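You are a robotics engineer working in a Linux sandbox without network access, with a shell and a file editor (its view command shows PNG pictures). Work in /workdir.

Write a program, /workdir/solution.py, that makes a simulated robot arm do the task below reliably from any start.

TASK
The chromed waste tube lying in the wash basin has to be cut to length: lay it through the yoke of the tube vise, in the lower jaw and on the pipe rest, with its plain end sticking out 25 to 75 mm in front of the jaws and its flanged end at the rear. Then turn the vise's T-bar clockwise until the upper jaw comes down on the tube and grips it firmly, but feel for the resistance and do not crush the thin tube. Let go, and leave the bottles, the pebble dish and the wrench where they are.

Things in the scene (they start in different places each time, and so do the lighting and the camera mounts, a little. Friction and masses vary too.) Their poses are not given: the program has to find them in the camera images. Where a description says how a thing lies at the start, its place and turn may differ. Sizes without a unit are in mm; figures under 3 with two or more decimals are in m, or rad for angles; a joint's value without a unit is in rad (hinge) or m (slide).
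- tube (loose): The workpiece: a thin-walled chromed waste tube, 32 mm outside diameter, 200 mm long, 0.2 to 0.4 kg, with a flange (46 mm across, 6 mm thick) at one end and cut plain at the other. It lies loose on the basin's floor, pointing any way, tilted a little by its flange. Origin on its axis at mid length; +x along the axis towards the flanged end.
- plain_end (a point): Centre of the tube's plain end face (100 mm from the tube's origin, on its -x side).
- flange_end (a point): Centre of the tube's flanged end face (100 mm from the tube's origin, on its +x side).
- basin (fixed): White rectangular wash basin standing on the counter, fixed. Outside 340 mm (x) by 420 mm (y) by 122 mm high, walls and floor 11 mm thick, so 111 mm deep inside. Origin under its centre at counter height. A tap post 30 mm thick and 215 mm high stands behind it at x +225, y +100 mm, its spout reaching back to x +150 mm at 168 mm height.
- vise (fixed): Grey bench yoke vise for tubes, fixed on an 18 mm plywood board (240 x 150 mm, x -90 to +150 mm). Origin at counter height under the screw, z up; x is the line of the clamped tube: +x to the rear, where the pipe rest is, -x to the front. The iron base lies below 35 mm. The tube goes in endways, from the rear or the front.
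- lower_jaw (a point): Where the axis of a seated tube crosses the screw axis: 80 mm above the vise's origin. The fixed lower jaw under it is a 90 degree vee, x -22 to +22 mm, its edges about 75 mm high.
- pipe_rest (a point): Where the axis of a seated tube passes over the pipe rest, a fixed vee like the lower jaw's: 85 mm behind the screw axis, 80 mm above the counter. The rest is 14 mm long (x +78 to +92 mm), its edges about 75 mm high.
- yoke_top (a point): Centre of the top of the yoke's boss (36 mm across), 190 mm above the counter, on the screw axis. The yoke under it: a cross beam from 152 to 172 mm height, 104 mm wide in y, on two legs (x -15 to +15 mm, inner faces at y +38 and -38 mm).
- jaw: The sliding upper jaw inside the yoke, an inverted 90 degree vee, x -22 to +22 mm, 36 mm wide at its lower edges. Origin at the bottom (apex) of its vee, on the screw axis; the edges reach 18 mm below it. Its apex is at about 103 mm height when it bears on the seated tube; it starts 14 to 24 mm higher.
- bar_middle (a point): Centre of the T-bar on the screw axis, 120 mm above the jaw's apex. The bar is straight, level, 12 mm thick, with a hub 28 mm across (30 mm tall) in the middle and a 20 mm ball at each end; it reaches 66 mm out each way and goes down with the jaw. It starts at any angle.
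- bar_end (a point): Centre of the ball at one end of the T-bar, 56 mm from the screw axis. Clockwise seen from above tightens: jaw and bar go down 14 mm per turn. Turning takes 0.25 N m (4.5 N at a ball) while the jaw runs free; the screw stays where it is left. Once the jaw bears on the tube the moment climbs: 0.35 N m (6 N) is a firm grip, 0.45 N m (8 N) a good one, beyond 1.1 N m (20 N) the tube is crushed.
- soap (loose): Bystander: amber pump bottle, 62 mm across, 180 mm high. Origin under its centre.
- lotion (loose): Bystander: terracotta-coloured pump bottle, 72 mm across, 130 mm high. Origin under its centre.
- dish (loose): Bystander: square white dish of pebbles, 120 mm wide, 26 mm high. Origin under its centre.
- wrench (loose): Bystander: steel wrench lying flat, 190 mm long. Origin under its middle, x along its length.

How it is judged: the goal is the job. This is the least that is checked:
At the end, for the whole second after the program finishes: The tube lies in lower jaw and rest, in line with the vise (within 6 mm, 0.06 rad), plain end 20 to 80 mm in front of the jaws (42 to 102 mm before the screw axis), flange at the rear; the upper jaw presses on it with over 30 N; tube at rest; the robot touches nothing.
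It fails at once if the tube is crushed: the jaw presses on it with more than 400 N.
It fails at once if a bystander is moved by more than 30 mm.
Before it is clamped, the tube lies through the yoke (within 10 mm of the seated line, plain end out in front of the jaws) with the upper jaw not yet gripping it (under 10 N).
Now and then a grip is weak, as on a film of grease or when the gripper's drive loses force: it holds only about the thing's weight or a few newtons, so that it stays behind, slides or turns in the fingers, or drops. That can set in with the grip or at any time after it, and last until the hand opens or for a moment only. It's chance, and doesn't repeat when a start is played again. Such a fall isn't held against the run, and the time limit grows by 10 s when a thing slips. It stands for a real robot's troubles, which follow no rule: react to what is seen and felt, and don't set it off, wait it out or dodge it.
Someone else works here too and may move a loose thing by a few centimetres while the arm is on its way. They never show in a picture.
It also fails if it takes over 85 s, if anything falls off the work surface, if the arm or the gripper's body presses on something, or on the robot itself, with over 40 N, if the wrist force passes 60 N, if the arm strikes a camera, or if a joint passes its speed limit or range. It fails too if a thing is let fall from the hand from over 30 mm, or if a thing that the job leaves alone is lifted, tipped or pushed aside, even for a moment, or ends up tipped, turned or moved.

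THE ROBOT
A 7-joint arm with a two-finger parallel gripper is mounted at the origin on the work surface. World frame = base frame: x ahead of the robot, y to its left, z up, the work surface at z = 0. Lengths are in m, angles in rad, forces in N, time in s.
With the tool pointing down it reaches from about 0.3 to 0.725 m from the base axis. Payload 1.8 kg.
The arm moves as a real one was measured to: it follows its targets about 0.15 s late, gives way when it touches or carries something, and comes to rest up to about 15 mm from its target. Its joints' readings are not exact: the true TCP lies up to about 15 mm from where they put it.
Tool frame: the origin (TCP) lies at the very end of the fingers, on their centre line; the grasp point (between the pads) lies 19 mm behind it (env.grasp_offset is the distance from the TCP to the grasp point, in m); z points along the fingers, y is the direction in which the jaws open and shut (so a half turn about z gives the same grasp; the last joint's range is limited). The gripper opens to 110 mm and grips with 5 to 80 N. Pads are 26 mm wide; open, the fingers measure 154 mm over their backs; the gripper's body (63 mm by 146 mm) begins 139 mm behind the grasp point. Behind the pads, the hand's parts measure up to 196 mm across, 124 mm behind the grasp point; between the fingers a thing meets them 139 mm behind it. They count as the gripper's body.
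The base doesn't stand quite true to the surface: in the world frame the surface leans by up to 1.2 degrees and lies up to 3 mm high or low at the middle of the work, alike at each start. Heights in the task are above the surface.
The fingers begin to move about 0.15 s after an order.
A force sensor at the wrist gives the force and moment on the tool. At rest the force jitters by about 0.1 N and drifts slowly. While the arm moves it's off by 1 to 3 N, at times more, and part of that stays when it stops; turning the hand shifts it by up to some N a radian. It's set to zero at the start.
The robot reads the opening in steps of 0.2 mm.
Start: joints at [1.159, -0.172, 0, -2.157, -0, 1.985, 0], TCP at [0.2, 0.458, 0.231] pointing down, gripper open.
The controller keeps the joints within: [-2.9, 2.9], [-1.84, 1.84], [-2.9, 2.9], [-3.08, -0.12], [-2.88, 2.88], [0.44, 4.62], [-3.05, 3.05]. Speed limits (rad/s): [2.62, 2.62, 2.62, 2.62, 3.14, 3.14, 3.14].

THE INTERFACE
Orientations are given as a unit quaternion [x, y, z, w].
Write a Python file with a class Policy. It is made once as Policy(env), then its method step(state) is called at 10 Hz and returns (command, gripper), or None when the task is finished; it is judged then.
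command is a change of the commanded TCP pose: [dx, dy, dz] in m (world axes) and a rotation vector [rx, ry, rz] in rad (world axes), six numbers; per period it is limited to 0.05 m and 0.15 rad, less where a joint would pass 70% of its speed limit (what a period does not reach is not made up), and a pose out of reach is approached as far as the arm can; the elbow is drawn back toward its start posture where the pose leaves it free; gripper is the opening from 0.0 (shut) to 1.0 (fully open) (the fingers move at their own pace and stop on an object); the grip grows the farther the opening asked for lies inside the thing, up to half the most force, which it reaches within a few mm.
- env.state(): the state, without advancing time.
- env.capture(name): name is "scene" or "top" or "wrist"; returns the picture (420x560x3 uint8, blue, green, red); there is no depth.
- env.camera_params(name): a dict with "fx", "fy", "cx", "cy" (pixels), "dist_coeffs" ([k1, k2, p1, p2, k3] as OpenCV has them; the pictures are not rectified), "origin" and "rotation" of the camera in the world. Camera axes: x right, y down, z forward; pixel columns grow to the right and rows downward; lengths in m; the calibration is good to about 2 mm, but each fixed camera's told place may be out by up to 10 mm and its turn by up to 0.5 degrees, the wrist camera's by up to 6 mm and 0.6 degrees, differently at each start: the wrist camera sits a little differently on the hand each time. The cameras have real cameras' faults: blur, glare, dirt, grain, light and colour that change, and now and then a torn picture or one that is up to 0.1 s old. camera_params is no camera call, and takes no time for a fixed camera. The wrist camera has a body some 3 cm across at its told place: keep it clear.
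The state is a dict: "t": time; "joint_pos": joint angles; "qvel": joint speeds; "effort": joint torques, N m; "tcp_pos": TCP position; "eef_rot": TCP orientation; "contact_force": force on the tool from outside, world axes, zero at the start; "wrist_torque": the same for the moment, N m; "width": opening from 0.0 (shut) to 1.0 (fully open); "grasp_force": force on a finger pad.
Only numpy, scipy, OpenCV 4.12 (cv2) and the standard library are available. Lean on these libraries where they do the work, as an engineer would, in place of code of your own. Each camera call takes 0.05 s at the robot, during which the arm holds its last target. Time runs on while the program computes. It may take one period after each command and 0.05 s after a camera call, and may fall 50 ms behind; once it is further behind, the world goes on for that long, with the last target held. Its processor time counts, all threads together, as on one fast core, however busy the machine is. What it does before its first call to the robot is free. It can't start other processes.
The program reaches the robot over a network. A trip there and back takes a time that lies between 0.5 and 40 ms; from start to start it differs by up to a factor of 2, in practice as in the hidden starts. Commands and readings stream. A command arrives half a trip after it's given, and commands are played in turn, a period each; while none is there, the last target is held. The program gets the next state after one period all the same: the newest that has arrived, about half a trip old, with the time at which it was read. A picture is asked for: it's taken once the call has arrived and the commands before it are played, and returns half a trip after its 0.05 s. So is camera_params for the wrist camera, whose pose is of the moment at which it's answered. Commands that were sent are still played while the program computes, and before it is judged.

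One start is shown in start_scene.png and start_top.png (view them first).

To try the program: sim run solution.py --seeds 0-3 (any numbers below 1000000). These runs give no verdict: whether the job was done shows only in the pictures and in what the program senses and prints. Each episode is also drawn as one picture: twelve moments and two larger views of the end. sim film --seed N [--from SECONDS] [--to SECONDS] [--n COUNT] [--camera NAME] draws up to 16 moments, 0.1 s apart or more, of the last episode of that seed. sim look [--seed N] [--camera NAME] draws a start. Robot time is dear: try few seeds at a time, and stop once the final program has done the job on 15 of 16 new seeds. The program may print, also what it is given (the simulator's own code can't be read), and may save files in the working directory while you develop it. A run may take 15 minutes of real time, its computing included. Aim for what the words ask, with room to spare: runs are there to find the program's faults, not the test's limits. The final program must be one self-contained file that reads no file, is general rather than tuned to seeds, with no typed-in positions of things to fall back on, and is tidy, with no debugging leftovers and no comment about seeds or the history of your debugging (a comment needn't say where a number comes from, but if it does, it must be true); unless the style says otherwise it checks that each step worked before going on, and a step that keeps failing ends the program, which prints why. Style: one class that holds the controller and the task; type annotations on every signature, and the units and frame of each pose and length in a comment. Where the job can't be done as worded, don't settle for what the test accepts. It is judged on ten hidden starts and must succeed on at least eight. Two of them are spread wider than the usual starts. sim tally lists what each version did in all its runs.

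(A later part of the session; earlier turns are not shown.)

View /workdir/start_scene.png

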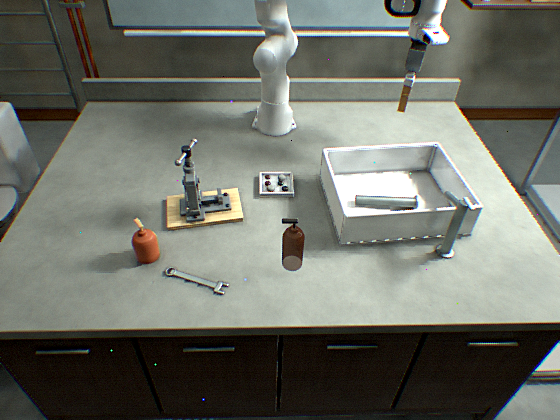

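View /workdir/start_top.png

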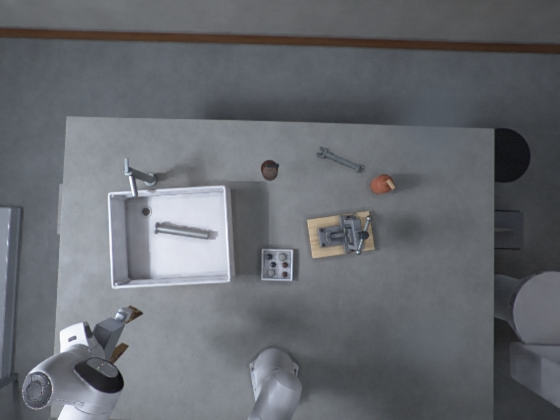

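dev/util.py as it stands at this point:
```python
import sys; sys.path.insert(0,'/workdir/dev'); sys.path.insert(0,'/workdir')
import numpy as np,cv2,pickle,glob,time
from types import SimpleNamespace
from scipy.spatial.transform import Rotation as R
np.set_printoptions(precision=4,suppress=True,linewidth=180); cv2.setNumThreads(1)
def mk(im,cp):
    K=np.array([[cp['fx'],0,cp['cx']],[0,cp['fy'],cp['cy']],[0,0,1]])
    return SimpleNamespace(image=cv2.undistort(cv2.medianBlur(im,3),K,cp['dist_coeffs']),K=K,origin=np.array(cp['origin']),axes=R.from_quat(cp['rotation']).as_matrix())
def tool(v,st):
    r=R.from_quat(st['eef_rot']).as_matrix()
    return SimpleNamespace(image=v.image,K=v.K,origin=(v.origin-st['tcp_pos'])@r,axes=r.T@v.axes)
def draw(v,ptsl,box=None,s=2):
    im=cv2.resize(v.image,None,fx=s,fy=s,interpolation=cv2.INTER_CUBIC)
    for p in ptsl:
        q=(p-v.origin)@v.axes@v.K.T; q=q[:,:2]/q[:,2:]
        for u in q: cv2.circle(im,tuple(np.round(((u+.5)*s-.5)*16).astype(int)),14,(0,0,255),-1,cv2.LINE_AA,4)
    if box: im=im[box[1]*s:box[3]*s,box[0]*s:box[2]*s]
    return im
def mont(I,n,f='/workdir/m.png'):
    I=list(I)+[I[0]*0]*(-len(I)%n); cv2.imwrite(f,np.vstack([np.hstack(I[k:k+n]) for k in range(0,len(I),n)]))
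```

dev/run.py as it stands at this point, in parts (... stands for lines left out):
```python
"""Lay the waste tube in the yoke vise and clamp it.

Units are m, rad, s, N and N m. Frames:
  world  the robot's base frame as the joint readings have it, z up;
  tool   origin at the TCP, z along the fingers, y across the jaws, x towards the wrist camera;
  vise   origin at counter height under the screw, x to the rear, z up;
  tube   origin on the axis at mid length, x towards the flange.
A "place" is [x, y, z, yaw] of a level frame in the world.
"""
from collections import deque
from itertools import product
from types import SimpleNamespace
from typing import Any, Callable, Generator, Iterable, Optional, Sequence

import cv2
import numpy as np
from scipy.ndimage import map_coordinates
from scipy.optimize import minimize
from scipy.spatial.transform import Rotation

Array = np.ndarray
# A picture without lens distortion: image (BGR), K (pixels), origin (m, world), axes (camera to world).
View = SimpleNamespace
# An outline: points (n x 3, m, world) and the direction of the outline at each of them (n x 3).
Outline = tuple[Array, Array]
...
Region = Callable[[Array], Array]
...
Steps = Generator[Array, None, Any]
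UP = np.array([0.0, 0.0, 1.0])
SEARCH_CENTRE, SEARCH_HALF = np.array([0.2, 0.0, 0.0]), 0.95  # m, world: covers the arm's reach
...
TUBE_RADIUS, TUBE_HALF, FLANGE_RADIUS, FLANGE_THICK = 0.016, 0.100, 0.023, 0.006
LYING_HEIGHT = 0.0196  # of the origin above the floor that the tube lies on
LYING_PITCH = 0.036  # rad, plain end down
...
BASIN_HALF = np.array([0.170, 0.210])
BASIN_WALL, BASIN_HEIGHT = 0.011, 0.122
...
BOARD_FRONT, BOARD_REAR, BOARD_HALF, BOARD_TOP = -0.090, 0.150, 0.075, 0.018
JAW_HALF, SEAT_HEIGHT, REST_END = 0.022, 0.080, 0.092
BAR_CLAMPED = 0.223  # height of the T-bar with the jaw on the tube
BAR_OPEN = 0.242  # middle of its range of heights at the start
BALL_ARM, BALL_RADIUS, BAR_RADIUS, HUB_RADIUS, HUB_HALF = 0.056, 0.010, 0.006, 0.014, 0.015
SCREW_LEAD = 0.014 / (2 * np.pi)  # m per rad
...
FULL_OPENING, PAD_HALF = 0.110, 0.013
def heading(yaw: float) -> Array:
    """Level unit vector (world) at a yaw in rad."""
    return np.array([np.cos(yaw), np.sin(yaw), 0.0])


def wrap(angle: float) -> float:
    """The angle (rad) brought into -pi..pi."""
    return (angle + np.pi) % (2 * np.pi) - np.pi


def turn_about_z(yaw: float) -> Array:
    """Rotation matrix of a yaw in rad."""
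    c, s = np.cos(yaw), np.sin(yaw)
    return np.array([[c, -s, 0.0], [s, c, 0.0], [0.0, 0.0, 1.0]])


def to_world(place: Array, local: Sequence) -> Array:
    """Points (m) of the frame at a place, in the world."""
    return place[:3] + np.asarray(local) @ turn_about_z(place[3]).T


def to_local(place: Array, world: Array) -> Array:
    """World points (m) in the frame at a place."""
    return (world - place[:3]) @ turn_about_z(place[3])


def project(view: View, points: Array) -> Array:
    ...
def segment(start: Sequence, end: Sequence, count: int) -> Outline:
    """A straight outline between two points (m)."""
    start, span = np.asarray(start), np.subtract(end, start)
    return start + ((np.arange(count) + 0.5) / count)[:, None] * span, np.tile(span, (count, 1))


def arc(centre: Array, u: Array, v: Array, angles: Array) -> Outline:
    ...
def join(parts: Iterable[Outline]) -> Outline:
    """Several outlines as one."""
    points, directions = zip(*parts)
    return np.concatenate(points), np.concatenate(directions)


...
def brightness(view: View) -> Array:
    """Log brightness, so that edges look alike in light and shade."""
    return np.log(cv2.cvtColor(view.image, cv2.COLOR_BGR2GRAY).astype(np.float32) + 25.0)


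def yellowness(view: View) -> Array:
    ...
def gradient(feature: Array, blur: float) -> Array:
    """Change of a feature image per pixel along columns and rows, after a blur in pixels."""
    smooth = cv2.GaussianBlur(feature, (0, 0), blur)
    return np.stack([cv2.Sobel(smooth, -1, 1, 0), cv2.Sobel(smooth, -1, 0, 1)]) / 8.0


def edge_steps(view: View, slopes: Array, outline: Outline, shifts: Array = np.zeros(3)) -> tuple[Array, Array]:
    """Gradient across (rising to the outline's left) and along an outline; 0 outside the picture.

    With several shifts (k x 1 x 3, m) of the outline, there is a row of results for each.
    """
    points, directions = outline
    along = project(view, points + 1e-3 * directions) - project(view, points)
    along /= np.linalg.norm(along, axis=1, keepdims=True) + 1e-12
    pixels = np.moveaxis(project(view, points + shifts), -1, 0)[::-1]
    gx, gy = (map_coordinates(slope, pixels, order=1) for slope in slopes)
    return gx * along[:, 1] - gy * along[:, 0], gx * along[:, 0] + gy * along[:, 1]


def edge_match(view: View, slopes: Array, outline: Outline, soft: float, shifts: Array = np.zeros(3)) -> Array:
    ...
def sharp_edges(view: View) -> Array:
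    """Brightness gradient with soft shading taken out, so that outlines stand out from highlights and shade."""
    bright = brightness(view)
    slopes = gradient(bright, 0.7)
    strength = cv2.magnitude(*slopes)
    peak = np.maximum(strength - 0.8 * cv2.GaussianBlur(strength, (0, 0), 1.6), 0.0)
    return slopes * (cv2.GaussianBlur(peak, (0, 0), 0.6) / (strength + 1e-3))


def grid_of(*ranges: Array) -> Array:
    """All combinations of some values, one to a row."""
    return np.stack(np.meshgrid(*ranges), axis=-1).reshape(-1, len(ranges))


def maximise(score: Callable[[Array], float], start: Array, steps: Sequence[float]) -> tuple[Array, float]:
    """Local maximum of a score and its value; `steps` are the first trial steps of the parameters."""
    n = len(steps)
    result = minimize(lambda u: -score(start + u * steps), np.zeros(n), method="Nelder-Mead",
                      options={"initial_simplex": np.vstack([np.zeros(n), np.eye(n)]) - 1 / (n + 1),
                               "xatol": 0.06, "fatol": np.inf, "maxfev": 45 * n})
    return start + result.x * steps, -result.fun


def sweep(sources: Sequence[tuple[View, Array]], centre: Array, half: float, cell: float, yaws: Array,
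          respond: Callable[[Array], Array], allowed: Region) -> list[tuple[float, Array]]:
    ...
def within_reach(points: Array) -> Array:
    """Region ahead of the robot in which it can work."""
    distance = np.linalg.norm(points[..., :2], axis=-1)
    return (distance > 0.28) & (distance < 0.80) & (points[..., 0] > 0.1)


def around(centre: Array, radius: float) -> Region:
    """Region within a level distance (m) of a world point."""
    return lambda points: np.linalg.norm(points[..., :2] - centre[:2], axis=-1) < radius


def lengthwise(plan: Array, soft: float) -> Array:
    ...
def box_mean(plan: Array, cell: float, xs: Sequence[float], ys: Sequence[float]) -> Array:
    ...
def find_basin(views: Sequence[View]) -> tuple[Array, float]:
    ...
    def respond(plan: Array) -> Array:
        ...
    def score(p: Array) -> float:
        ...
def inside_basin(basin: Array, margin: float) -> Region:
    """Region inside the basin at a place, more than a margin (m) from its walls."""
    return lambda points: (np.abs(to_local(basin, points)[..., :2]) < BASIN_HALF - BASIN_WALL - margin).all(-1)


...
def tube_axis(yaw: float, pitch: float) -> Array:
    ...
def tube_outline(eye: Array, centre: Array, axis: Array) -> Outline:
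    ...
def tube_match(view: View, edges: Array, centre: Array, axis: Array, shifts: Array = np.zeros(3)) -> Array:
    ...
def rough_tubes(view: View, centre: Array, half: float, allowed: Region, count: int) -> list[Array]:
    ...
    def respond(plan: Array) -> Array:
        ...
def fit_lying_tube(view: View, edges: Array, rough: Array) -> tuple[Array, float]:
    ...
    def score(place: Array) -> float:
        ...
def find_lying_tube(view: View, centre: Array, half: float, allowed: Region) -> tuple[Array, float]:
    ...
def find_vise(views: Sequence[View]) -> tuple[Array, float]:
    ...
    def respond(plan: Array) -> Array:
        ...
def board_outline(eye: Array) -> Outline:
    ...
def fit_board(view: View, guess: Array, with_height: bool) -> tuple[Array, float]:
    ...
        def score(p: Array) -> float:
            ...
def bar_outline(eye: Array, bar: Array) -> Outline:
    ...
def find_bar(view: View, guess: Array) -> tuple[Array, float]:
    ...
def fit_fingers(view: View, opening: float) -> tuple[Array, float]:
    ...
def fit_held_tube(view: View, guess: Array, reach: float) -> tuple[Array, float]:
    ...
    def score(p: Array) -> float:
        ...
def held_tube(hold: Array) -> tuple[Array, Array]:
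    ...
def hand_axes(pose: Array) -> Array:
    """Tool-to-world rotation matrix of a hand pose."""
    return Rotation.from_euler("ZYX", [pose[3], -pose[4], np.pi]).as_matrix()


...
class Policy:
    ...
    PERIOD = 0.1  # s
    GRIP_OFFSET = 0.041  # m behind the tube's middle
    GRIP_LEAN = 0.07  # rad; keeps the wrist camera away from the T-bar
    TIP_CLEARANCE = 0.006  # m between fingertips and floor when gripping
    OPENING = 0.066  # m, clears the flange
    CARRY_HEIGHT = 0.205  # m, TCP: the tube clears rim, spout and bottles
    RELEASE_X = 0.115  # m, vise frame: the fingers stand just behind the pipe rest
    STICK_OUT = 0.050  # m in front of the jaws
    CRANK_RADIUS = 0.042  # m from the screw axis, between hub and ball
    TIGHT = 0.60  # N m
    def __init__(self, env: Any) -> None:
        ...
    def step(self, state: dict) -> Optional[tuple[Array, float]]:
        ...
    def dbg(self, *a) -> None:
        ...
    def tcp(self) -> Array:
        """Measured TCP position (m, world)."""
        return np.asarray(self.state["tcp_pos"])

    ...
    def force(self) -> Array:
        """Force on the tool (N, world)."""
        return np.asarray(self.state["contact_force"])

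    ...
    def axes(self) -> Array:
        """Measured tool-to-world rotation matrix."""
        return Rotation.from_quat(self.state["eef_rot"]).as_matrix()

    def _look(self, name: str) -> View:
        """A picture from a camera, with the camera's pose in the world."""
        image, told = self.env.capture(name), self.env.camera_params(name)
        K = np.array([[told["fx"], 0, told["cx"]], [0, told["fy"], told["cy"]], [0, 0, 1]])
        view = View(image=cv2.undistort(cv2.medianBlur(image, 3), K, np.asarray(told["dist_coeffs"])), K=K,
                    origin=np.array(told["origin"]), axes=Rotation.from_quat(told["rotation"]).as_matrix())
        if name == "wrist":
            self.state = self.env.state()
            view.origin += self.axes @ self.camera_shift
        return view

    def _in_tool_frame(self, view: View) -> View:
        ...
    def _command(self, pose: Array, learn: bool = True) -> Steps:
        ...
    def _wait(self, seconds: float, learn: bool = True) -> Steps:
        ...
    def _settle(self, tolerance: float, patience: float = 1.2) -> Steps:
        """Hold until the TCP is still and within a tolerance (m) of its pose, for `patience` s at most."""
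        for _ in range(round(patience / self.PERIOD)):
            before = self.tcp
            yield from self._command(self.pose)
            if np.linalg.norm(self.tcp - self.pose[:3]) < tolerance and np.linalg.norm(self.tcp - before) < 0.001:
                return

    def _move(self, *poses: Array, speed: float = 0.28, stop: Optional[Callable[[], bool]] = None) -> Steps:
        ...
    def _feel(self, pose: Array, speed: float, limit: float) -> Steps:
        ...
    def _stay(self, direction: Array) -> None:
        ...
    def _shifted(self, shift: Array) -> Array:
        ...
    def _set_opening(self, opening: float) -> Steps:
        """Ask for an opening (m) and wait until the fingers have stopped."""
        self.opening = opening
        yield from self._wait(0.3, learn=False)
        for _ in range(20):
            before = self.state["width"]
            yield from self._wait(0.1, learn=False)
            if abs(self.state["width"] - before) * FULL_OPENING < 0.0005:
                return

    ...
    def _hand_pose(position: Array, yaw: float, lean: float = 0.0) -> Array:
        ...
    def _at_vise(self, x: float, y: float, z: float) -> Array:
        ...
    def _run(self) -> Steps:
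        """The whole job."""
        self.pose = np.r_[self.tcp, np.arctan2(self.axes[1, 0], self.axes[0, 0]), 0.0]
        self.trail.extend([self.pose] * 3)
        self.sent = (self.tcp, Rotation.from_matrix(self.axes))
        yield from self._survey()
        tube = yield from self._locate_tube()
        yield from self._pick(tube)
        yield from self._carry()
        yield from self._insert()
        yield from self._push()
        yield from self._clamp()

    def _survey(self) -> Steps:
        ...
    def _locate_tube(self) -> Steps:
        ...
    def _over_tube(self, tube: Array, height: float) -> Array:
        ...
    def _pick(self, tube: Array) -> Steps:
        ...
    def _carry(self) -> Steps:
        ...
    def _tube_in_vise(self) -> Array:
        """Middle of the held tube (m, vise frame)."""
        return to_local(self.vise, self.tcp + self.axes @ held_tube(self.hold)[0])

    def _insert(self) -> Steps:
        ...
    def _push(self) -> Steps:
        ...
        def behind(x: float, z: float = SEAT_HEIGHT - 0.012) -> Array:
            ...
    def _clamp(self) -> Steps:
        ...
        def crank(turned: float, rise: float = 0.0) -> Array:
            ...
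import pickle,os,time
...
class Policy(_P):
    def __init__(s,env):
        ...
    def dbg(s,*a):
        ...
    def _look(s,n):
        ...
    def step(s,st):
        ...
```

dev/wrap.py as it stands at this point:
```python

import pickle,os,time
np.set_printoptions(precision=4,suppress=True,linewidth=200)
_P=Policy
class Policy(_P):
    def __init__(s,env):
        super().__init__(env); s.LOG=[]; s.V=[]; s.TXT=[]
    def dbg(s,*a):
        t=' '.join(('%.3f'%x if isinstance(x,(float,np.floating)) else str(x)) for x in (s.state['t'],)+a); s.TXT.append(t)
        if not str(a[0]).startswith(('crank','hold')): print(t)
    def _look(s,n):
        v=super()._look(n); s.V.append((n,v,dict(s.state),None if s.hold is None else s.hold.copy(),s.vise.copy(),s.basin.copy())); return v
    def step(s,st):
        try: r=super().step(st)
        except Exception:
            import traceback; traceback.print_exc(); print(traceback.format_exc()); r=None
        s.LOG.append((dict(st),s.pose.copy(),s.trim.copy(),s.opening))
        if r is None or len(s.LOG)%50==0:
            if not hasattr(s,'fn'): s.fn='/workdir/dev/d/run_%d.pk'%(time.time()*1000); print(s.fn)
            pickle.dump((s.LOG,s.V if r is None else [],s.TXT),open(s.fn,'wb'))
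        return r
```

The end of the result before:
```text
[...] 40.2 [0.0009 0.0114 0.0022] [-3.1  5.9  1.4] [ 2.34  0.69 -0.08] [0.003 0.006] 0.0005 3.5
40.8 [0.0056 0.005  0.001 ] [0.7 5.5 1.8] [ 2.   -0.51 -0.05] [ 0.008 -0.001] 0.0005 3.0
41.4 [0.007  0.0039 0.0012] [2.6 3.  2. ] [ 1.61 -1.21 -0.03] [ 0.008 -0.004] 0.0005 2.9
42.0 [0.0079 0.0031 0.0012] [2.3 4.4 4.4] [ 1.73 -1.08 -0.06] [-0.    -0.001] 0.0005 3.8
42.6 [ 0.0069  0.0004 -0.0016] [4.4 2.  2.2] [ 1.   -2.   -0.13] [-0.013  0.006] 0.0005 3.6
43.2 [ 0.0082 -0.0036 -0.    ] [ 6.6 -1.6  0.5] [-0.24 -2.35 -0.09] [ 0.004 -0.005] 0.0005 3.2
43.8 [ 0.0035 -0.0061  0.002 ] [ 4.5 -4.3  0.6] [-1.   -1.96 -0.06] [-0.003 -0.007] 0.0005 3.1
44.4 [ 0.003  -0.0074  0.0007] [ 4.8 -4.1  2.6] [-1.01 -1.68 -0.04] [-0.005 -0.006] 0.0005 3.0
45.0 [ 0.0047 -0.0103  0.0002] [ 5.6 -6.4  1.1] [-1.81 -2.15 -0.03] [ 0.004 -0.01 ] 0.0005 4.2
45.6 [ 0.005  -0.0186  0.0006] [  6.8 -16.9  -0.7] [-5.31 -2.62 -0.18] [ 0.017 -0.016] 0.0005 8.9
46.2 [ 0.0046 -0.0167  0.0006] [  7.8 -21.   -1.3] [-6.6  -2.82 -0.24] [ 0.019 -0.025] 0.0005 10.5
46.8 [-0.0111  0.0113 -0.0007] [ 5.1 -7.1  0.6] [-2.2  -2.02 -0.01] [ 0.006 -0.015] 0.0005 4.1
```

```bash
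cd /workdir; cat > dev/fr2.py <<'E'
from util import *
L,V,T=pickle.load(open(sys.argv[1] if len(sys.argv)>1 else sorted(glob.glob('/workdir/dev/d/run_*'))[-1],'rb'))
def jac(q):
    a=[0,0,0,.0825,-.0825,0,.088];d=[.333,0,.316,0,.384,0,0];al=np.array([0,-1,1,1,-1,1,1])*np.pi/2
    T=np.eye(4);Z=[];O=[]
    for i in range(7):
        A=np.eye(4);A[:3,:3]=R.from_euler('x',al[i]).as_matrix();A[0,3]=a[i]
        B=np.eye(4);B[:3,:3]=R.from_euler('z',q[i]).as_matrix();B[2,3]=d[i];T=T@A@B;Z.append(T[:3,2]);O.append(T[:3,3])
    p=T[:3,3]+.3483*T[:3,2]
    return np.array([np.r_[np.cross(z,p-o),z] for z,o in zip(Z,O)]).T
C=[(p[:3]+tr[:3],R.from_rotvec(tr[3:])*R.from_euler("ZYX",[p[3],-p[4],np.pi])) for st,p,tr,o in L]
E=[];Vq=[];tt=[]
for k in range(4,len(L)):
    st=L[k][0]; p=.3*C[k-2][0]+.7*C[k-3][0]; q=R.from_quat([C[k-2][1].as_quat(),C[k-3][1].as_quat()]).mean([.3,.7])
    e=np.r_[p-st['tcp_pos'],(q*R.from_quat(st['eef_rot']).inv()).as_rotvec()]
    if np.linalg.norm(st['contact_force'][:2])<3 and np.abs(st['qvel']).max()<.3:
        E.append(np.linalg.pinv(jac(st['joint_pos']))@e);Vq.append(st['qvel']);tt.append(st['t'])
E=np.array(E);Vq=np.array(Vq);I=[]
for j in range(7):
    im=np.full((400,400,3),255,np.uint8)
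    for g in range(-4,5): cv2.line(im,(0,200+g*50),(400,200+g*50),(200,200,200))
    cv2.line(im,(200,0),(200,400),(200,200,200))
    for e,v,t in zip(E[:,j],Vq[:,j],tt): cv2.circle(im,(int(200+v*1000),int(200-e*5000)),2,(0,0,255) if 9<t<23.5 else (255,0,0),-1)
    I.append(im)
mont(I,4)
E
python3 dev/fr2.py
```

View /workdir/m.png

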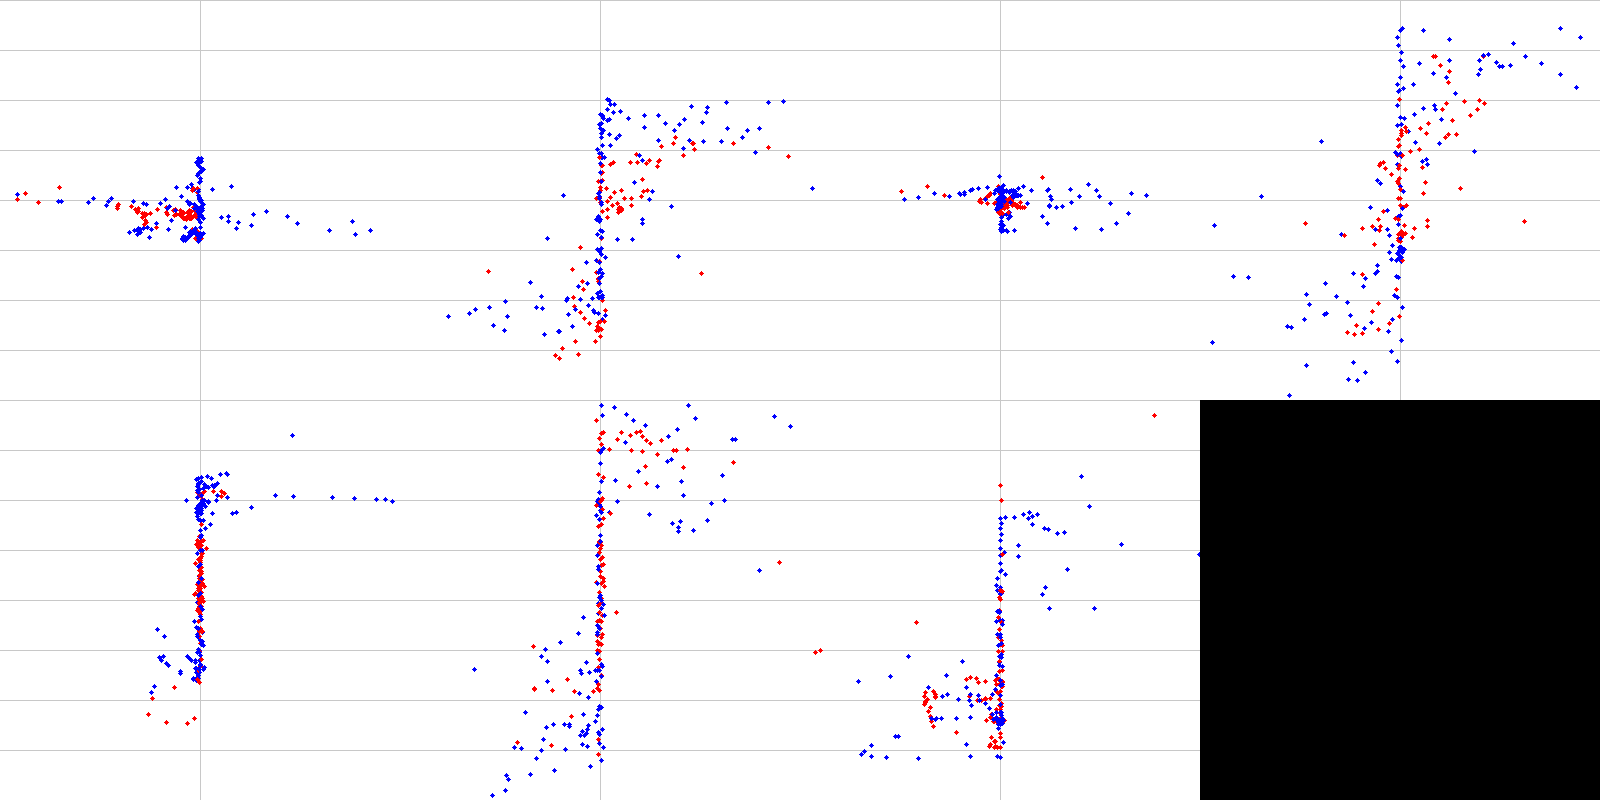

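```bash
cd /workdir; cat > dev/tune.py <<'E'
import numpy as np,itertools
rng=np.random.default_rng(0)
N=1500; v=np.repeat(rng.choice([0,0,0,.003,-.003,.008,-.008,.001,-.001,.02,-.02],N//6),6); v=np.convolve(v,[.25,.5,.25],'same'); ref=np.cumsum(v)
def sim(d,bias,ki,boost,ff,frac,D=.022):
    q=0;o=0;u=[0,0];E=[];qv=0
    for k in range(3,N):
        e=.7*ref[k-3]+.3*ref[k-2]-q; E.append(e)
        dq=ref[k]-ref[k-1]
        g=ki*(1+boost*((abs(qv)<.004)and(np.sign(e)*o<D)))
        o+=g*e
        o+=np.sign(dq)*np.clip(frac*D-np.sign(dq)*o,0,ff*abs(dq))
        u.append(ref[k]+o)
        for s in range(20):
            f=min(1,max(0,(s*.005-.02)/.1)); f2=min(1,(s*.005+.08)/.1)
            tg=(u[-2]+f*(u[-1]-u[-2]) if s>=4 else u[-3]+f2*(u[-2]-u[-3]))+bias
            x=tg-q; qv=np.sign(x)*max(abs(x)-d,0)/.1; q+=qv*.005
        qv=np.sign(x)*max(abs(x)-d,0)/.1
    E=np.array(E); return np.sqrt((E**2).mean()),np.percentile(abs(E),97)
for ki,boost,ff,frac in [(.35,0,0,0)]+list(itertools.product([.25,.35],[0,3,6],[3,8],[.6,.85])):
    r=np.array([sim(d,b,ki,boost,ff,frac) for d,b in((.022,0),(.015,.005),(.03,-.005))])*1e3
    print(ki,boost,ff,frac,r.round(1).tolist())
E
python3 dev/tune.py
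```

```text
0.35 0 0 0 [[10.8, 27.4], [8.0, 19.1], [13.5, 35.0]]
0.25 0 3 0.6 [[4.8, 10.9], [5.7, 13.7], [6.8, 14.9]]
0.25 0 3 0.85 [[4.3, 9.0], [8.3, 18.9], [5.6, 12.2]]
0.25 0 8 0.6 [[5.0, 12.2], [5.9, 13.7], [7.1, 15.6]]
0.25 0 8 0.85 [[4.3, 9.1], [8.5, 19.0], [5.8, 13.1]]
0.25 3 3 0.6 [[4.7, 10.5], [5.6, 13.7], [6.2, 13.5]]
0.25 3 3 0.85 [[4.2, 9.3], [8.0, 18.8], [5.4, 11.8]]
0.25 3 8 0.6 [[4.8, 11.5], [5.8, 13.7], [6.4, 14.6]]
0.25 3 8 0.85 [[4.2, 9.1], [8.4, 19.0], [5.4, 12.5]]
0.25 6 3 0.6 [[4.8, 12.1], [5.7, 13.7], [5.9, 13.0]]
0.25 6 3 0.85 [[4.3, 9.4], [8.0, 18.8], [5.2, 11.6]]
0.25 6 8 0.6 [[4.7, 11.4], [5.8, 13.7], [5.9, 13.3]]
0.25 6 8 0.85 [[4.3, 9.3], [8.5, 19.0], [5.3, 12.4]]
0.35 0 3 0.6 [[4.6, 10.4], [5.6, 13.7], [6.3, 13.8]]
0.35 0 3 0.85 [[4.3, 9.0], [8.1, 18.9], [5.4, 11.8]]
0.35 0 8 0.6 [[4.9, 12.1], [5.8, 13.7], [6.5, 14.8]]
0.35 0 8 0.85 [[4.3, 9.2], [8.5, 19.0], [5.5, 12.7]]
0.35 3 3 0.6 [[4.5, 11.1], [5.5, 13.6], [5.7, 12.7]]
0.35 3 3 0.85 [[4.2, 9.2], [7.9, 18.8], [5.0, 11.0]]
0.35 3 8 0.6 [[4.6, 11.3], [5.8, 13.7], [5.8, 13.9]]
0.35 3 8 0.85 [[4.3, 9.2], [8.4, 19.0], [5.0, 11.7]]
0.35 6 3 0.6 [[5.0, 11.7], [5.9, 13.7], [5.6, 12.2]]
0.35 6 3 0.85 [[4.7, 9.5], [8.2, 18.8], [5.1, 11.3]]
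0.35 6 8 0.6 [[4.8, 11.4], [5.9, 13.7], [5.5, 13.0]]
0.35 6 8 0.85 [[4.4, 9.3], [8.9, 19.1], [4.9, 11.4]]
```

```bash
cd /workdir; cat > solution.py <<'E'
"""Lay the waste tube in the yoke vise and clamp it.

The tube is gripped behind its middle, threaded through the yoke from the rear, laid down and pushed
to length. The shut fingers then crank the T-bar round until its moment shows a good grip.

Units are m, rad, s, N and N m. Frames:
  world  the robot's base frame as the joint readings have it, z up;
  tool   origin at the TCP, z along the fingers, y across the jaws, x towards the wrist camera;
  basin  origin at counter height under its centre, x towards the tap, z up;
  vise   origin at counter height under the screw, x to the rear, z up.
Poses are arrays:
  place      [x, y, z, yaw] of a level frame in the world;
  tube pose  [x, y, z, yaw, pitch] in the world: its middle, and the way to its flange (pitch > 0: up);
  hand pose  [x, y, z, yaw, lean, roll] in the world: the TCP, the heading of the tool's x axis (not
             wrapped), and how far the hand leans back from it and rolls about it, from the vertical;
  hold       [offset, depth, dip] of the tube in the tool frame: from its middle back to the fingers,
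             from the fingertips up to its axis, and the angle by which its plain end points down.
"""
from collections import deque
from itertools import product
from types import SimpleNamespace
from typing import Any, Callable, Generator, Iterable, Optional, Sequence

import cv2
import numpy as np
from scipy.ndimage import map_coordinates
from scipy.optimize import minimize
from scipy.spatial.transform import Rotation

Array = np.ndarray
# A picture without lens distortion: image (BGR), K (pixels), origin (m, world), axes (camera to world).
View = SimpleNamespace
# An outline: points (n x 3, m) and the direction of the outline at each of them (n x 3).
Outline = tuple[Array, Array]
# A region: says which of some world points (m) lie in it.
Region = Callable[[Array], Array]
# A piece of the task: yields one pose command per period, raises RuntimeError if it goes wrong.
Steps = Generator[Array, None, Any]

UP = np.array([0.0, 0.0, 1.0])
NO_SHIFT = np.zeros(3)
SEARCH_CENTRE, SEARCH_HALF = np.array([0.2, 0.0, 0.0]), 0.95  # m, world: covers the arm's reach
CLEAR_EDGE = 0.012  # strength in sharp_edges at which an edge counts half

# Tube (m).
TUBE_RADIUS, TUBE_HALF, FLANGE_RADIUS, FLANGE_THICK = 0.016, 0.100, 0.023, 0.006
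LYING_HEIGHT = 0.0196  # of its middle above the floor that it lies on
LYING_PITCH = 0.036  # rad, tilted by the flange
SIDES, PLAIN_END, FLANGE = slice(0, 24), slice(24, 34), slice(34, None)  # points of tube_outline
# Basin (m, basin frame).
BASIN_HALF = np.array([0.170, 0.210])
BASIN_WALL, BASIN_HEIGHT = 0.011, 0.122
# Vise (m, vise frame).
BOARD_FRONT, BOARD_REAR, BOARD_HALF, BOARD_TOP = -0.090, 0.150, 0.075, 0.018
JAW_HALF, SEAT_HEIGHT, REST_MIDDLE = 0.022, 0.080, 0.085
BAR_CLAMPED = 0.223  # height of the T-bar with the jaw on the tube
BAR_OPEN = 0.242  # middle of its range of heights at the start
BALL_ARM, BALL_RADIUS, BAR_RADIUS, HUB_RADIUS, HUB_HALF = 0.056, 0.010, 0.006, 0.014, 0.015
SCREW_LEAD = 0.014 / (2 * np.pi)  # m per rad
# Gripper (m, tool frame).
FULL_OPENING, PAD_HALF = 0.110, 0.013
WRIST_TO_TCP = 0.348  # the wrist's moment is taken about a point this far behind the TCP
# Arm: modified Denavit-Hartenberg rows (a in m, d in m, alpha in rad).
ARM = [(0.0, 0.333, 0.0), (0.0, 0.0, -np.pi / 2), (0.0, 0.316, np.pi / 2), (0.0825, 0.0, np.pi / 2),
       (-0.0825, 0.384, -np.pi / 2), (0.0, 0.0, np.pi / 2), (0.088, 0.0, np.pi / 2)]
DEAD_BAND = np.array([0.002, 0.017, 0.002, 0.022, 0.018, 0.027, 0.020])  # rad that friction holds each joint back


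# ---------------------------------------------------------------- geometry

def heading(yaw: float) -> Array:
    """Level unit vector (world) at a yaw in rad."""
    return np.array([np.cos(yaw), np.sin(yaw), 0.0])


def wrap(angle: float) -> float:
    """The angle (rad) brought into -pi..pi."""
    return (angle + np.pi) % (2 * np.pi) - np.pi


def turn_about_z(yaw: float) -> Array:
    """Rotation matrix of a yaw in rad."""
    c, s = np.cos(yaw), np.sin(yaw)
    return np.array([[c, -s, 0.0], [s, c, 0.0], [0.0, 0.0, 1.0]])


def to_world(place: Array, local: Sequence) -> Array:
    """Points (m) of the frame at a place, in the world."""
    return place[:3] + np.asarray(local) @ turn_about_z(place[3]).T


def to_local(place: Array, world: Array) -> Array:
    """World points (m) in the frame at a place."""
    return (world - place[:3]) @ turn_about_z(place[3])


def hand_axes(pose: Array) -> Array:
    """Tool-to-world rotation matrix of a hand pose."""
    return Rotation.from_euler("ZYX", [pose[3], -pose[4], np.pi + pose[5]]).as_matrix()


def tube_axis(tube: Array) -> Array:
    """Unit vector (world) towards the flange of a tube pose."""
    return heading(tube[3]) * np.cos(tube[4]) + UP * np.sin(tube[4])


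def held_tube(hold: Array) -> tuple[Array, Array]:
    """Middle (m) and unit vector towards the flange of a held tube, in the tool frame."""
    axis = np.array([-np.cos(hold[2]), 0.0, -np.sin(hold[2])])
    return np.array([0.0, 0.0, -hold[1]]) - hold[0] * axis, axis


def jacobian(joints: Array, tcp: Array) -> Array:
    """Motion of the TCP (m and rad, world) per rad of each joint."""
    axes, origin, columns = np.eye(3), np.zeros(3), []
    for (a, d, alpha), angle in zip(ARM, joints):
        origin = origin + a * axes[:, 0]
        axes = axes @ Rotation.from_euler("XZ", [alpha, angle]).as_matrix()
        origin = origin + d * axes[:, 2]
        columns.append(np.r_[np.cross(axes[:, 2], tcp - origin), axes[:, 2]])
    return np.transpose(columns)


def grid_of(*ranges: Sequence[float]) -> Array:
    """All combinations of some values, one to a row."""
    return np.stack(np.meshgrid(*ranges), axis=-1).reshape(-1, len(ranges))


def segment(start: Sequence, end: Sequence, count: int) -> Outline:
    """A straight outline between two points (m)."""
    start, span = np.asarray(start), np.subtract(end, start)
    return start + ((np.arange(count) + 0.5) / count)[:, None] * span, np.tile(span, (count, 1))


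def arc(centre: Array, u: Array, v: Array, angles: Array) -> Outline:
    """An outline on the circle about a centre (m) with radius vectors u and v (m), at angles in rad."""
    c, s = np.cos(angles)[:, None], np.sin(angles)[:, None]
    return centre + c * u + s * v, c * v - s * u


def join(parts: Iterable[Outline]) -> Outline:
    """Several outlines as one."""
    points, directions = zip(*parts)
    return np.concatenate(points), np.concatenate(directions)


def rim_outline(count: int) -> Outline:
    """Outer and inner edge of the basin's rim (m, basin frame), `count` points to a side."""
    corners = np.array([(1, 1, 1), (-1, 1, 1), (-1, -1, 1), (1, -1, 1)])
    return join(segment(corners[i - 1] * (x, y, BASIN_HEIGHT), corners[i] * (x, y, BASIN_HEIGHT), count)
                for x, y in (BASIN_HALF, BASIN_HALF - BASIN_WALL) for i in range(4))


def obstacles(basin: Array, vise: Array) -> Array:
    """World points (m) on the rim, the tap, the yoke and the T-bar's sweep, from two places."""
    tap = join([segment((0.14, 0.1, 0.168), (0.225, 0.1, 0.168), 8), segment((0.21, 0.1, 0.12), (0.21, 0.1, 0.22), 8)])
    yoke = [segment((x, y, 0.03), (x, y, 0.172), 12) for x in (-0.015, 0.015) for y in (-0.052, 0.0, 0.052)]
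    reach = (BALL_ARM + BALL_RADIUS) * np.eye(3)
    bar = [arc((BAR_OPEN + dz) * UP, reach[0], reach[1], np.arange(0, 2 * np.pi, 0.15)) for dz in (-0.012, 0.012)]
    return np.vstack([to_world(basin, rim_outline(40)[0]), to_world(basin, tap[0]), to_world(vise, join(yoke + bar)[0])])


def clearance(pose: Array, opening: float, points: Array) -> float:
    """Least distance (m, negative inside) of world points from the hand at a hand pose and opening (m)."""
    y = opening / 2
    boxes = np.array([  # middle and half sizes, m, tool frame: fingers in three steps, body, camera
        [(0, 0, -0.030), (PAD_HALF, y + 0.020, 0.030)], [(0, 0, -0.100), (PAD_HALF, y + 0.035, 0.040)],
        [(0, 0, -0.150), (0.020, y + 0.043, 0.010)], [(0, 0, -0.230), (0.032, 0.073, 0.072)],
        [(0.072, 0, -0.222), (0.018, 0.018, 0.018)]])
    local = (points - pose[:3]) @ hand_axes(pose)
    return (np.abs(local[:, None] - boxes[:, 0]) - boxes[:, 1]).max(axis=-1).min()


def within_reach(points: Array) -> Array:
    """Region ahead of the robot in which it can work."""
    distance = np.linalg.norm(points[..., :2], axis=-1)
    return (distance > 0.28) & (distance < 0.80) & (points[..., 0] > 0.1)


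def around(centre: Array, radius: float) -> Region:
    """Region within a level distance (m) of a world point."""
    return lambda points: np.linalg.norm(points[..., :2] - centre[:2], axis=-1) < radius


def inside_basin(basin: Array, margin: float) -> Region:
    """Region inside the basin at a place, more than a margin (m) from its walls."""
    return lambda points: (np.abs(to_local(basin, points)[..., :2]) < BASIN_HALF - BASIN_WALL - margin).all(-1)


# ---------------------------------------------------------------- image tools

def project(view: View, points: Array) -> Array:
    """Pixels (column, row) of points (m) in the view's frame of reference."""
    rays = (points - view.origin) @ (view.axes @ view.K.T)
    return rays[..., :2] / rays[..., 2:]


def brightness(view: View) -> Array:
    """Log brightness, so that edges look alike in light and shade."""
    return np.log(cv2.cvtColor(view.image, cv2.COLOR_BGR2GRAY).astype(np.float32) + 25.0)


def yellowness(view: View) -> Array:
    """Log ratio of red and green to blue: about 0 on grey things, higher on wood and on the fingers."""
    logs = np.log(view.image.astype(np.float32) + 10.0)
    tint = 0.5 * (logs[..., 1] + logs[..., 2]) - logs[..., 0]
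    return tint - np.median(tint[::8, ::8])


def gradient(feature: Array, blur: float) -> Array:
    """Change of a feature image per pixel along columns and rows, after a blur in pixels."""
    smooth = cv2.GaussianBlur(feature, (0, 0), blur)
    return np.stack([cv2.Sobel(smooth, -1, 1, 0), cv2.Sobel(smooth, -1, 0, 1)]) / 8.0


def sharp_edges(view: View) -> Array:
    """Brightness gradient with soft shading taken out, so that outlines stand out from highlights and shade."""
    slopes = gradient(brightness(view), 0.7)
    strength = cv2.magnitude(*slopes)
    peak = np.maximum(strength - 0.8 * cv2.GaussianBlur(strength, (0, 0), 1.6), 0.0)
    return slopes * (cv2.GaussianBlur(peak, (0, 0), 0.6) / (strength + 1e-3))


def edge_steps(view: View, slopes: Array, outline: Outline, shifts: Array = NO_SHIFT) -> tuple[Array, Array]:
    """Gradient across (rising to the outline's left) and along an outline; 0 outside the picture.

    With several shifts (k x 3, m) of the outline, there is a row of results for each.
    """
    points, directions = outline
    along = project(view, points + 1e-3 * directions) - project(view, points)
    along /= np.linalg.norm(along, axis=1, keepdims=True) + 1e-12
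    pixels = np.moveaxis(project(view, points + shifts[..., None, :]), -1, 0)[::-1]
    gx, gy = (map_coordinates(slope, pixels, order=1) for slope in slopes)
    return gx * along[:, 1] - gy * along[:, 0], gx * along[:, 0] + gy * along[:, 1]


def edge_match(view: View, slopes: Array, outline: Outline, shifts: Array = NO_SHIFT) -> Array:
    """Per point, up to 1 where an edge of either sign runs along the outline; shifts as in edge_steps."""
    across, along = edge_steps(view, slopes, outline, shifts)
    return (np.abs(across) - np.abs(along)) / (np.hypot(across, along) + CLEAR_EDGE)


def maximise(score: Callable[[Array], float], start: Array, steps: Sequence[float]) -> tuple[Array, float]:
    """Local maximum of a score and its value; `steps` are the first trial steps of the parameters."""
    n = len(steps)
    result = minimize(lambda u: -score(start + u * steps), np.zeros(n), method="Nelder-Mead",
                      options={"initial_simplex": np.vstack([np.zeros(n), np.eye(n)]) - 1 / (n + 1),
                               "xatol": 0.06, "fatol": np.inf, "maxfev": 45 * n})
    return start + result.x * steps, -result.fun


def best_of(fits: Iterable[tuple[Array, float]]) -> tuple[Array, float]:
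    """The (pose, match) with the best match."""
    return max(fits, key=lambda fit: fit[1])


def sweep(sources: Sequence[tuple[View, Array]], centre: Array, half: float, cell: float, yaws: Array,
          respond: Callable[[Array], Array], allowed: Region) -> list[tuple[Array, float]]:
    """Best (place, score) for each yaw, best first, in a level square about a centre (m, world).

    Each view's feature image is resampled on that square, `half` m each way in cells of `cell` m, into
    a plan whose rows run along the yaw. `respond` scores every cell; the views' scores are averaged.
    """
    n = round(half / cell)
    size = (2 * n + 1, 2 * n + 1)
    ticks = np.arange(-n, n + 1) * cell
    grid = np.dstack([*np.meshgrid(ticks, ticks), np.zeros(size)])
    mask = allowed(centre + grid).astype(np.uint8)
    found = []
    for yaw in yaws:
        place = np.append(centre, yaw)
        scores = np.zeros(size, np.float32)
        for view, feature in sources:
            plane = np.column_stack([turn_about_z(yaw)[:, :2] * cell, to_world(place, grid[0, 0]) - view.origin])
            scores += respond(cv2.warpPerspective(feature, view.K @ view.axes.T @ plane, size,
                                                  flags=cv2.INTER_LINEAR | cv2.WARP_INVERSE_MAP,
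                                                  borderMode=cv2.BORDER_REPLICATE))
        turned = cv2.warpAffine(mask, cv2.getRotationMatrix2D((n, n), np.degrees(yaw), 1.0), size)
        _, best, _, (column, row) = cv2.minMaxLoc(scores, turned)
        found.append((np.append(to_world(place, grid[row, column]), yaw), best / len(sources)))
    return sorted(found, key=lambda fit: -fit[1])


def lengthwise(plan: Array, soft: float) -> Array:
    """Per cell, up to 1 on edges along a plan's rows, down to -1 on edges across; `soft` counts half."""
    gx, gy = np.abs(gradient(plan, 0.5))
    return (gy - gx) / (gx + gy + soft)


def box_mean(plan: Array, cell: float, xs: Sequence[float], ys: Sequence[float]) -> Array:
    """For each cell (of `cell` m) of a plan, the mean over the box that spans xs and ys (m) from it."""
    size = (round((xs[1] - xs[0]) / cell) | 1, round((ys[1] - ys[0]) / cell) | 1)
    shift = np.array([[1, 0, -sum(xs) / 2 / cell], [0, 1, -sum(ys) / 2 / cell]], np.float32)
    return cv2.warpAffine(cv2.blur(plan, size), shift, plan.shape[::-1])


# ---------------------------------------------------------------- finding things
# Each finder returns a pose and a match, which is 0 for no likeness and at most about 1.

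def find_basin(views: Sequence[View]) -> tuple[Array, float]:
    """Place of the basin, by its rim in the fixed cameras."""
    sources = [(view, cv2.GaussianBlur(brightness(view), (0, 0), 1.0)) for view in views]
    cell = 0.009
    a, b = BASIN_HALF - BASIN_WALL / 2

    def respond(plan: Array) -> Array:
        edges = lengthwise(plan, 0.03)
        sides = [box_mean(edges, cell, (-a, a), (y - 0.012, y + 0.012)) for y in (-b, b)]
        sides += [-box_mean(edges, cell, (x - 0.012, x + 0.012), (-b, b)) for x in (-a, a)]
        return np.mean(sides, axis=0) + np.min(sides, axis=0)

    rough = sweep(sources, SEARCH_CENTRE + BASIN_HEIGHT * UP, SEARCH_HALF, cell,
                  np.arange(-np.pi / 2, np.pi / 2, 0.06), respond, within_reach)[0][0]
    points, directions = rim_outline(10)
    slopes = [gradient(feature, 0.5) for _, feature in sources]

    def score(p: Array) -> float:
        outline = to_world(np.insert(p, 2, 0.0), points), directions @ turn_about_z(p[2]).T
        return np.mean([edge_match(view, slope, outline) for view, slope in zip(views, slopes)])

    best, match = maximise(score, rough[[0, 1, 3]], [0.006, 0.006, 0.03])
    return np.insert(best, 2, 0.0), match


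def find_vise(views: Sequence[View]) -> tuple[Array, float]:
    """Rough place of the vise, by the bare wood of its board in the fixed cameras."""
    sources = [(view, np.clip(cv2.morphologyEx(cv2.blur(yellowness(view), (3, 3)), cv2.MORPH_TOPHAT,
                                               np.ones((61, 61), np.uint8)) / 0.3, 0, 1)) for view in views]
    cell, b = 0.009, BOARD_HALF

    def respond(plan: Array) -> Array:
        bare = [box_mean(plan, cell, (0.035, BOARD_REAR), ys) for ys in ((-b, -0.045), (0.045, b))]
        bare.append(box_mean(plan, cell, (0.125, BOARD_REAR), (-b, b)))
        front = box_mean(plan, cell, (BOARD_FRONT, -0.05), (-b, b))
        iron = box_mean(plan, cell, (-0.02, 0.115), (-0.025, 0.025))
        iron += box_mean(plan, cell, (-0.02, 0.02), (-0.06, 0.06))
        outside = sum(box_mean(plan, cell, (0.0, BOARD_REAR), (y - 0.01, y + 0.01)) for y in (-b - 0.02, b + 0.02))
        outside += box_mean(plan, cell, (BOARD_REAR + 0.01, BOARD_REAR + 0.03), (-b, b))
        return 0.5 * (np.mean(bare, axis=0) + np.min(bare, axis=0)) + 0.3 * (front - iron - outside)

    rough, match = sweep(sources, SEARCH_CENTRE + BOARD_TOP * UP, SEARCH_HALF, cell,
                         np.arange(-np.pi, np.pi, 0.1), respond, within_reach)[0]
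    rough[2] = 0.0
    return best_of(fit_board(view, rough, 0.01, False) for view in views)[0], match


def fit_board(view: View, guess: Array, reach: float, with_height: bool = True) -> tuple[Array, float]:
    """Place of the vise, refined on the board's edges behind the yoke, within `reach` m of a guess."""
    eye, b = to_local(guess, view.origin), BOARD_HALF
    # Where a side face of the board is in sight, the wood's outline is that face's lower edge.
    left, right, rear = (BOARD_TOP * float(hidden) for hidden in (eye[1] < b, eye[1] > -b, eye[0] < BOARD_REAR))
    x0, x1 = 0.035, BOARD_REAR - 0.005
    points, directions = join([segment((x0, -b, right), (x1, -b, right), 20),
                               segment((BOARD_REAR, 0.005 - b, rear), (BOARD_REAR, b - 0.005, rear), 20),
                               segment((x1, b, left), (x0, b, left), 20)])
    wood = yellowness(view)
    pixel = np.linalg.norm(view.origin - guess[:3]) / view.K[0, 0]  # m
    free = np.array([1.0, 1.0, float(with_height), 1.0])

    def score(place: Array, slopes: Array, shifts: Array = NO_SHIFT) -> Array:
        outline = to_world(place, points), directions @ turn_about_z(place[3]).T
        return np.tanh(edge_steps(view, slopes, outline, shifts)[0] / 0.12).mean(-1)

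    ticks = np.linspace(-reach, reach, 21)
    shifts = grid_of(ticks, ticks, [0.0])
    place, match = guess + np.append(shifts[score(guess, gradient(wood, 2.5) * 2.5, shifts).argmax()], 0.0), 0.0
    for blur in (2.5, 1.2):
        slopes = gradient(wood, blur) * blur
        change, match = maximise(lambda p: score(place + free * p, slopes), np.zeros(4),
                                 np.array([1.0, 1.0, 3.0, 12.0]) * pixel * blur)
        place = place + free * change
    return place, match


def bar_outline(eye: Array, bar: Array) -> Outline:
    """Outline (world) of the hub, balls and rods of the T-bar at a place, from an eye (m, world) above it."""
    along, side = heading(bar[3]), heading(bar[3] + np.pi / 2)
    ring = np.linspace(0.6, np.pi - 0.6, 6)
    parts = [arc(bar[:3] + HUB_HALF * UP, HUB_RADIUS * along, HUB_RADIUS * side, np.append(ring, -ring))]
    for out in (along, -along):
        ball = bar[:3] + BALL_ARM * out
        across = np.cross(eye - ball, out)
        across /= np.linalg.norm(across)
        outward = np.cross(across, eye - ball)
        outward /= np.linalg.norm(outward)
        parts.append(arc(ball, BALL_RADIUS * outward, BALL_RADIUS * across, np.linspace(-2.1, 2.1, 10)))
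        parts += [segment(bar[:3] + 0.02 * out + shift, bar[:3] + 0.045 * out + shift, 4)
                  for shift in (BAR_RADIUS * across, -BAR_RADIUS * across)]
    return join(parts)


def find_bar(view: View, guess: Array) -> tuple[Array, float]:
    """Place of the T-bar near a guess of its middle (m, world)."""
    edges = sharp_edges(view)
    ticks = np.arange(-0.0135, 0.0136, 0.0015)
    shifts = grid_of(ticks, ticks, [0.0])
    starts = []
    for yaw in np.arange(0, np.pi, 0.04):
        scores = edge_match(view, edges, bar_outline(view.origin, np.append(guess, yaw)), shifts).mean(-1)
        starts.append((np.append(guess + shifts[scores.argmax()], yaw), scores.max()))
    starts.sort(key=lambda fit: -fit[1])
    return best_of(maximise(lambda p: edge_match(view, edges, bar_outline(view.origin, p)).mean(),
                            start + (0.0, 0.0, dz, 0.0), [0.001, 0.001, 0.004, 0.02])
                   for start, _ in starts[:2] for dz in (-0.005, 0.005))


def tube_outline(eye: Array, middle: Array, axis: Array) -> Outline:
    """Outline of a tube from an eye (m), both in one frame; its points are SIDES, PLAIN_END and FLANGE."""
    offset = eye - middle
    along = offset @ axis
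    distance = np.linalg.norm(offset - along * axis)
    near = (offset - along * axis) / distance
    side = np.cross(axis, near)
    plain, neck, back = (middle + x * axis for x in (-TUBE_HALF, TUBE_HALF - FLANGE_THICK, TUBE_HALF))
    sine = TUBE_RADIUS / distance
    flanks = [TUBE_RADIUS * (sine * near + sign * np.sqrt(1 - sine ** 2) * side) for sign in (-1, 1)]
    parts = [segment(plain + flank, neck - 0.006 * axis + flank, 12) for flank in flanks]
    # The outline follows the near half of an end that faces away from the eye, else the far half.
    parts.append(arc(plain, TUBE_RADIUS * near * (1 if along > -TUBE_HALF else -1), TUBE_RADIUS * side,
                     np.linspace(-1.2, 1.2, 10)))
    outer, wide = FLANGE_RADIUS * near * (1 if along < TUBE_HALF else -1), FLANGE_RADIUS * side
    parts.append(arc(back, outer, wide, np.linspace(-1.2, 1.2, 14)))
    parts.append(arc(neck, -outer, wide, np.array([-1.3, -1.15, -1.0, -0.85, 0.85, 1.0, 1.15, 1.3])))
    parts += [segment(neck + tip, back + tip, 3) for tip in (wide, -wide)]
    return join(parts)


def tube_match(view: View, edges: Array, tube: Array, shifts: Array = NO_SHIFT) -> Array:
    """How well sharp edges fit a tube pose; shifts as in edge_steps."""
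    match = edge_match(view, edges, tube_outline(view.origin, tube[:3], tube_axis(tube)), shifts)
    return 0.35 * match[..., SIDES].mean(-1) + 0.2 * match[..., PLAIN_END].mean(-1) + 0.45 * match[..., FLANGE].mean(-1)


def rough_tubes(view: View, centre: Array, half: float, allowed: Region) -> list[Array]:
    """Places of long round things at the height of a centre (m, world), within `half` m, likeliest first."""
    pixel = (view.origin[2] - centre[2]) / view.K[0, 0]  # m
    cell, r, h = 0.003, TUBE_RADIUS, TUBE_HALF

    def respond(plan: Array) -> Array:
        edges = lengthwise(plan, 0.04)
        halves = [box_mean(edges, cell, xs, (-r - 0.004, r + 0.004)) for xs in ((-h, 0.0), (0.0, h))]
        beyond = sum(box_mean(edges, cell, (x - 0.015, x + 0.015), (-r, r)) for x in (-h - 0.025, h + 0.025))
        return np.mean(halves, axis=0) + np.min(halves, axis=0) - 0.5 * np.maximum(beyond, 0)

    smooth = cv2.GaussianBlur(brightness(view), (0, 0), 0.4 * cell / pixel)
    places: list[Array] = []
    for place, _ in sweep([(view, smooth)], centre, half + 0.14, cell, np.arange(0, np.pi, 0.07), respond, allowed):
        if all(np.linalg.norm(place[:2] - other[:2]) > 0.05 or abs(np.sin(place[3] - other[3])) > 0.3
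               for other in places):
            places.append(place)
    return places


def fit_tube(view: View, edges: Array, rough: Array, floor: float, leaning: bool) -> tuple[Array, float]:
    """Pose of a tube whose ends are within 35 mm of those at a rough place.

    It lies on a floor at about the height `floor` (m, world), or, if `leaning`, may have one end raised.
    """
    level = np.append(rough, LYING_PITCH)
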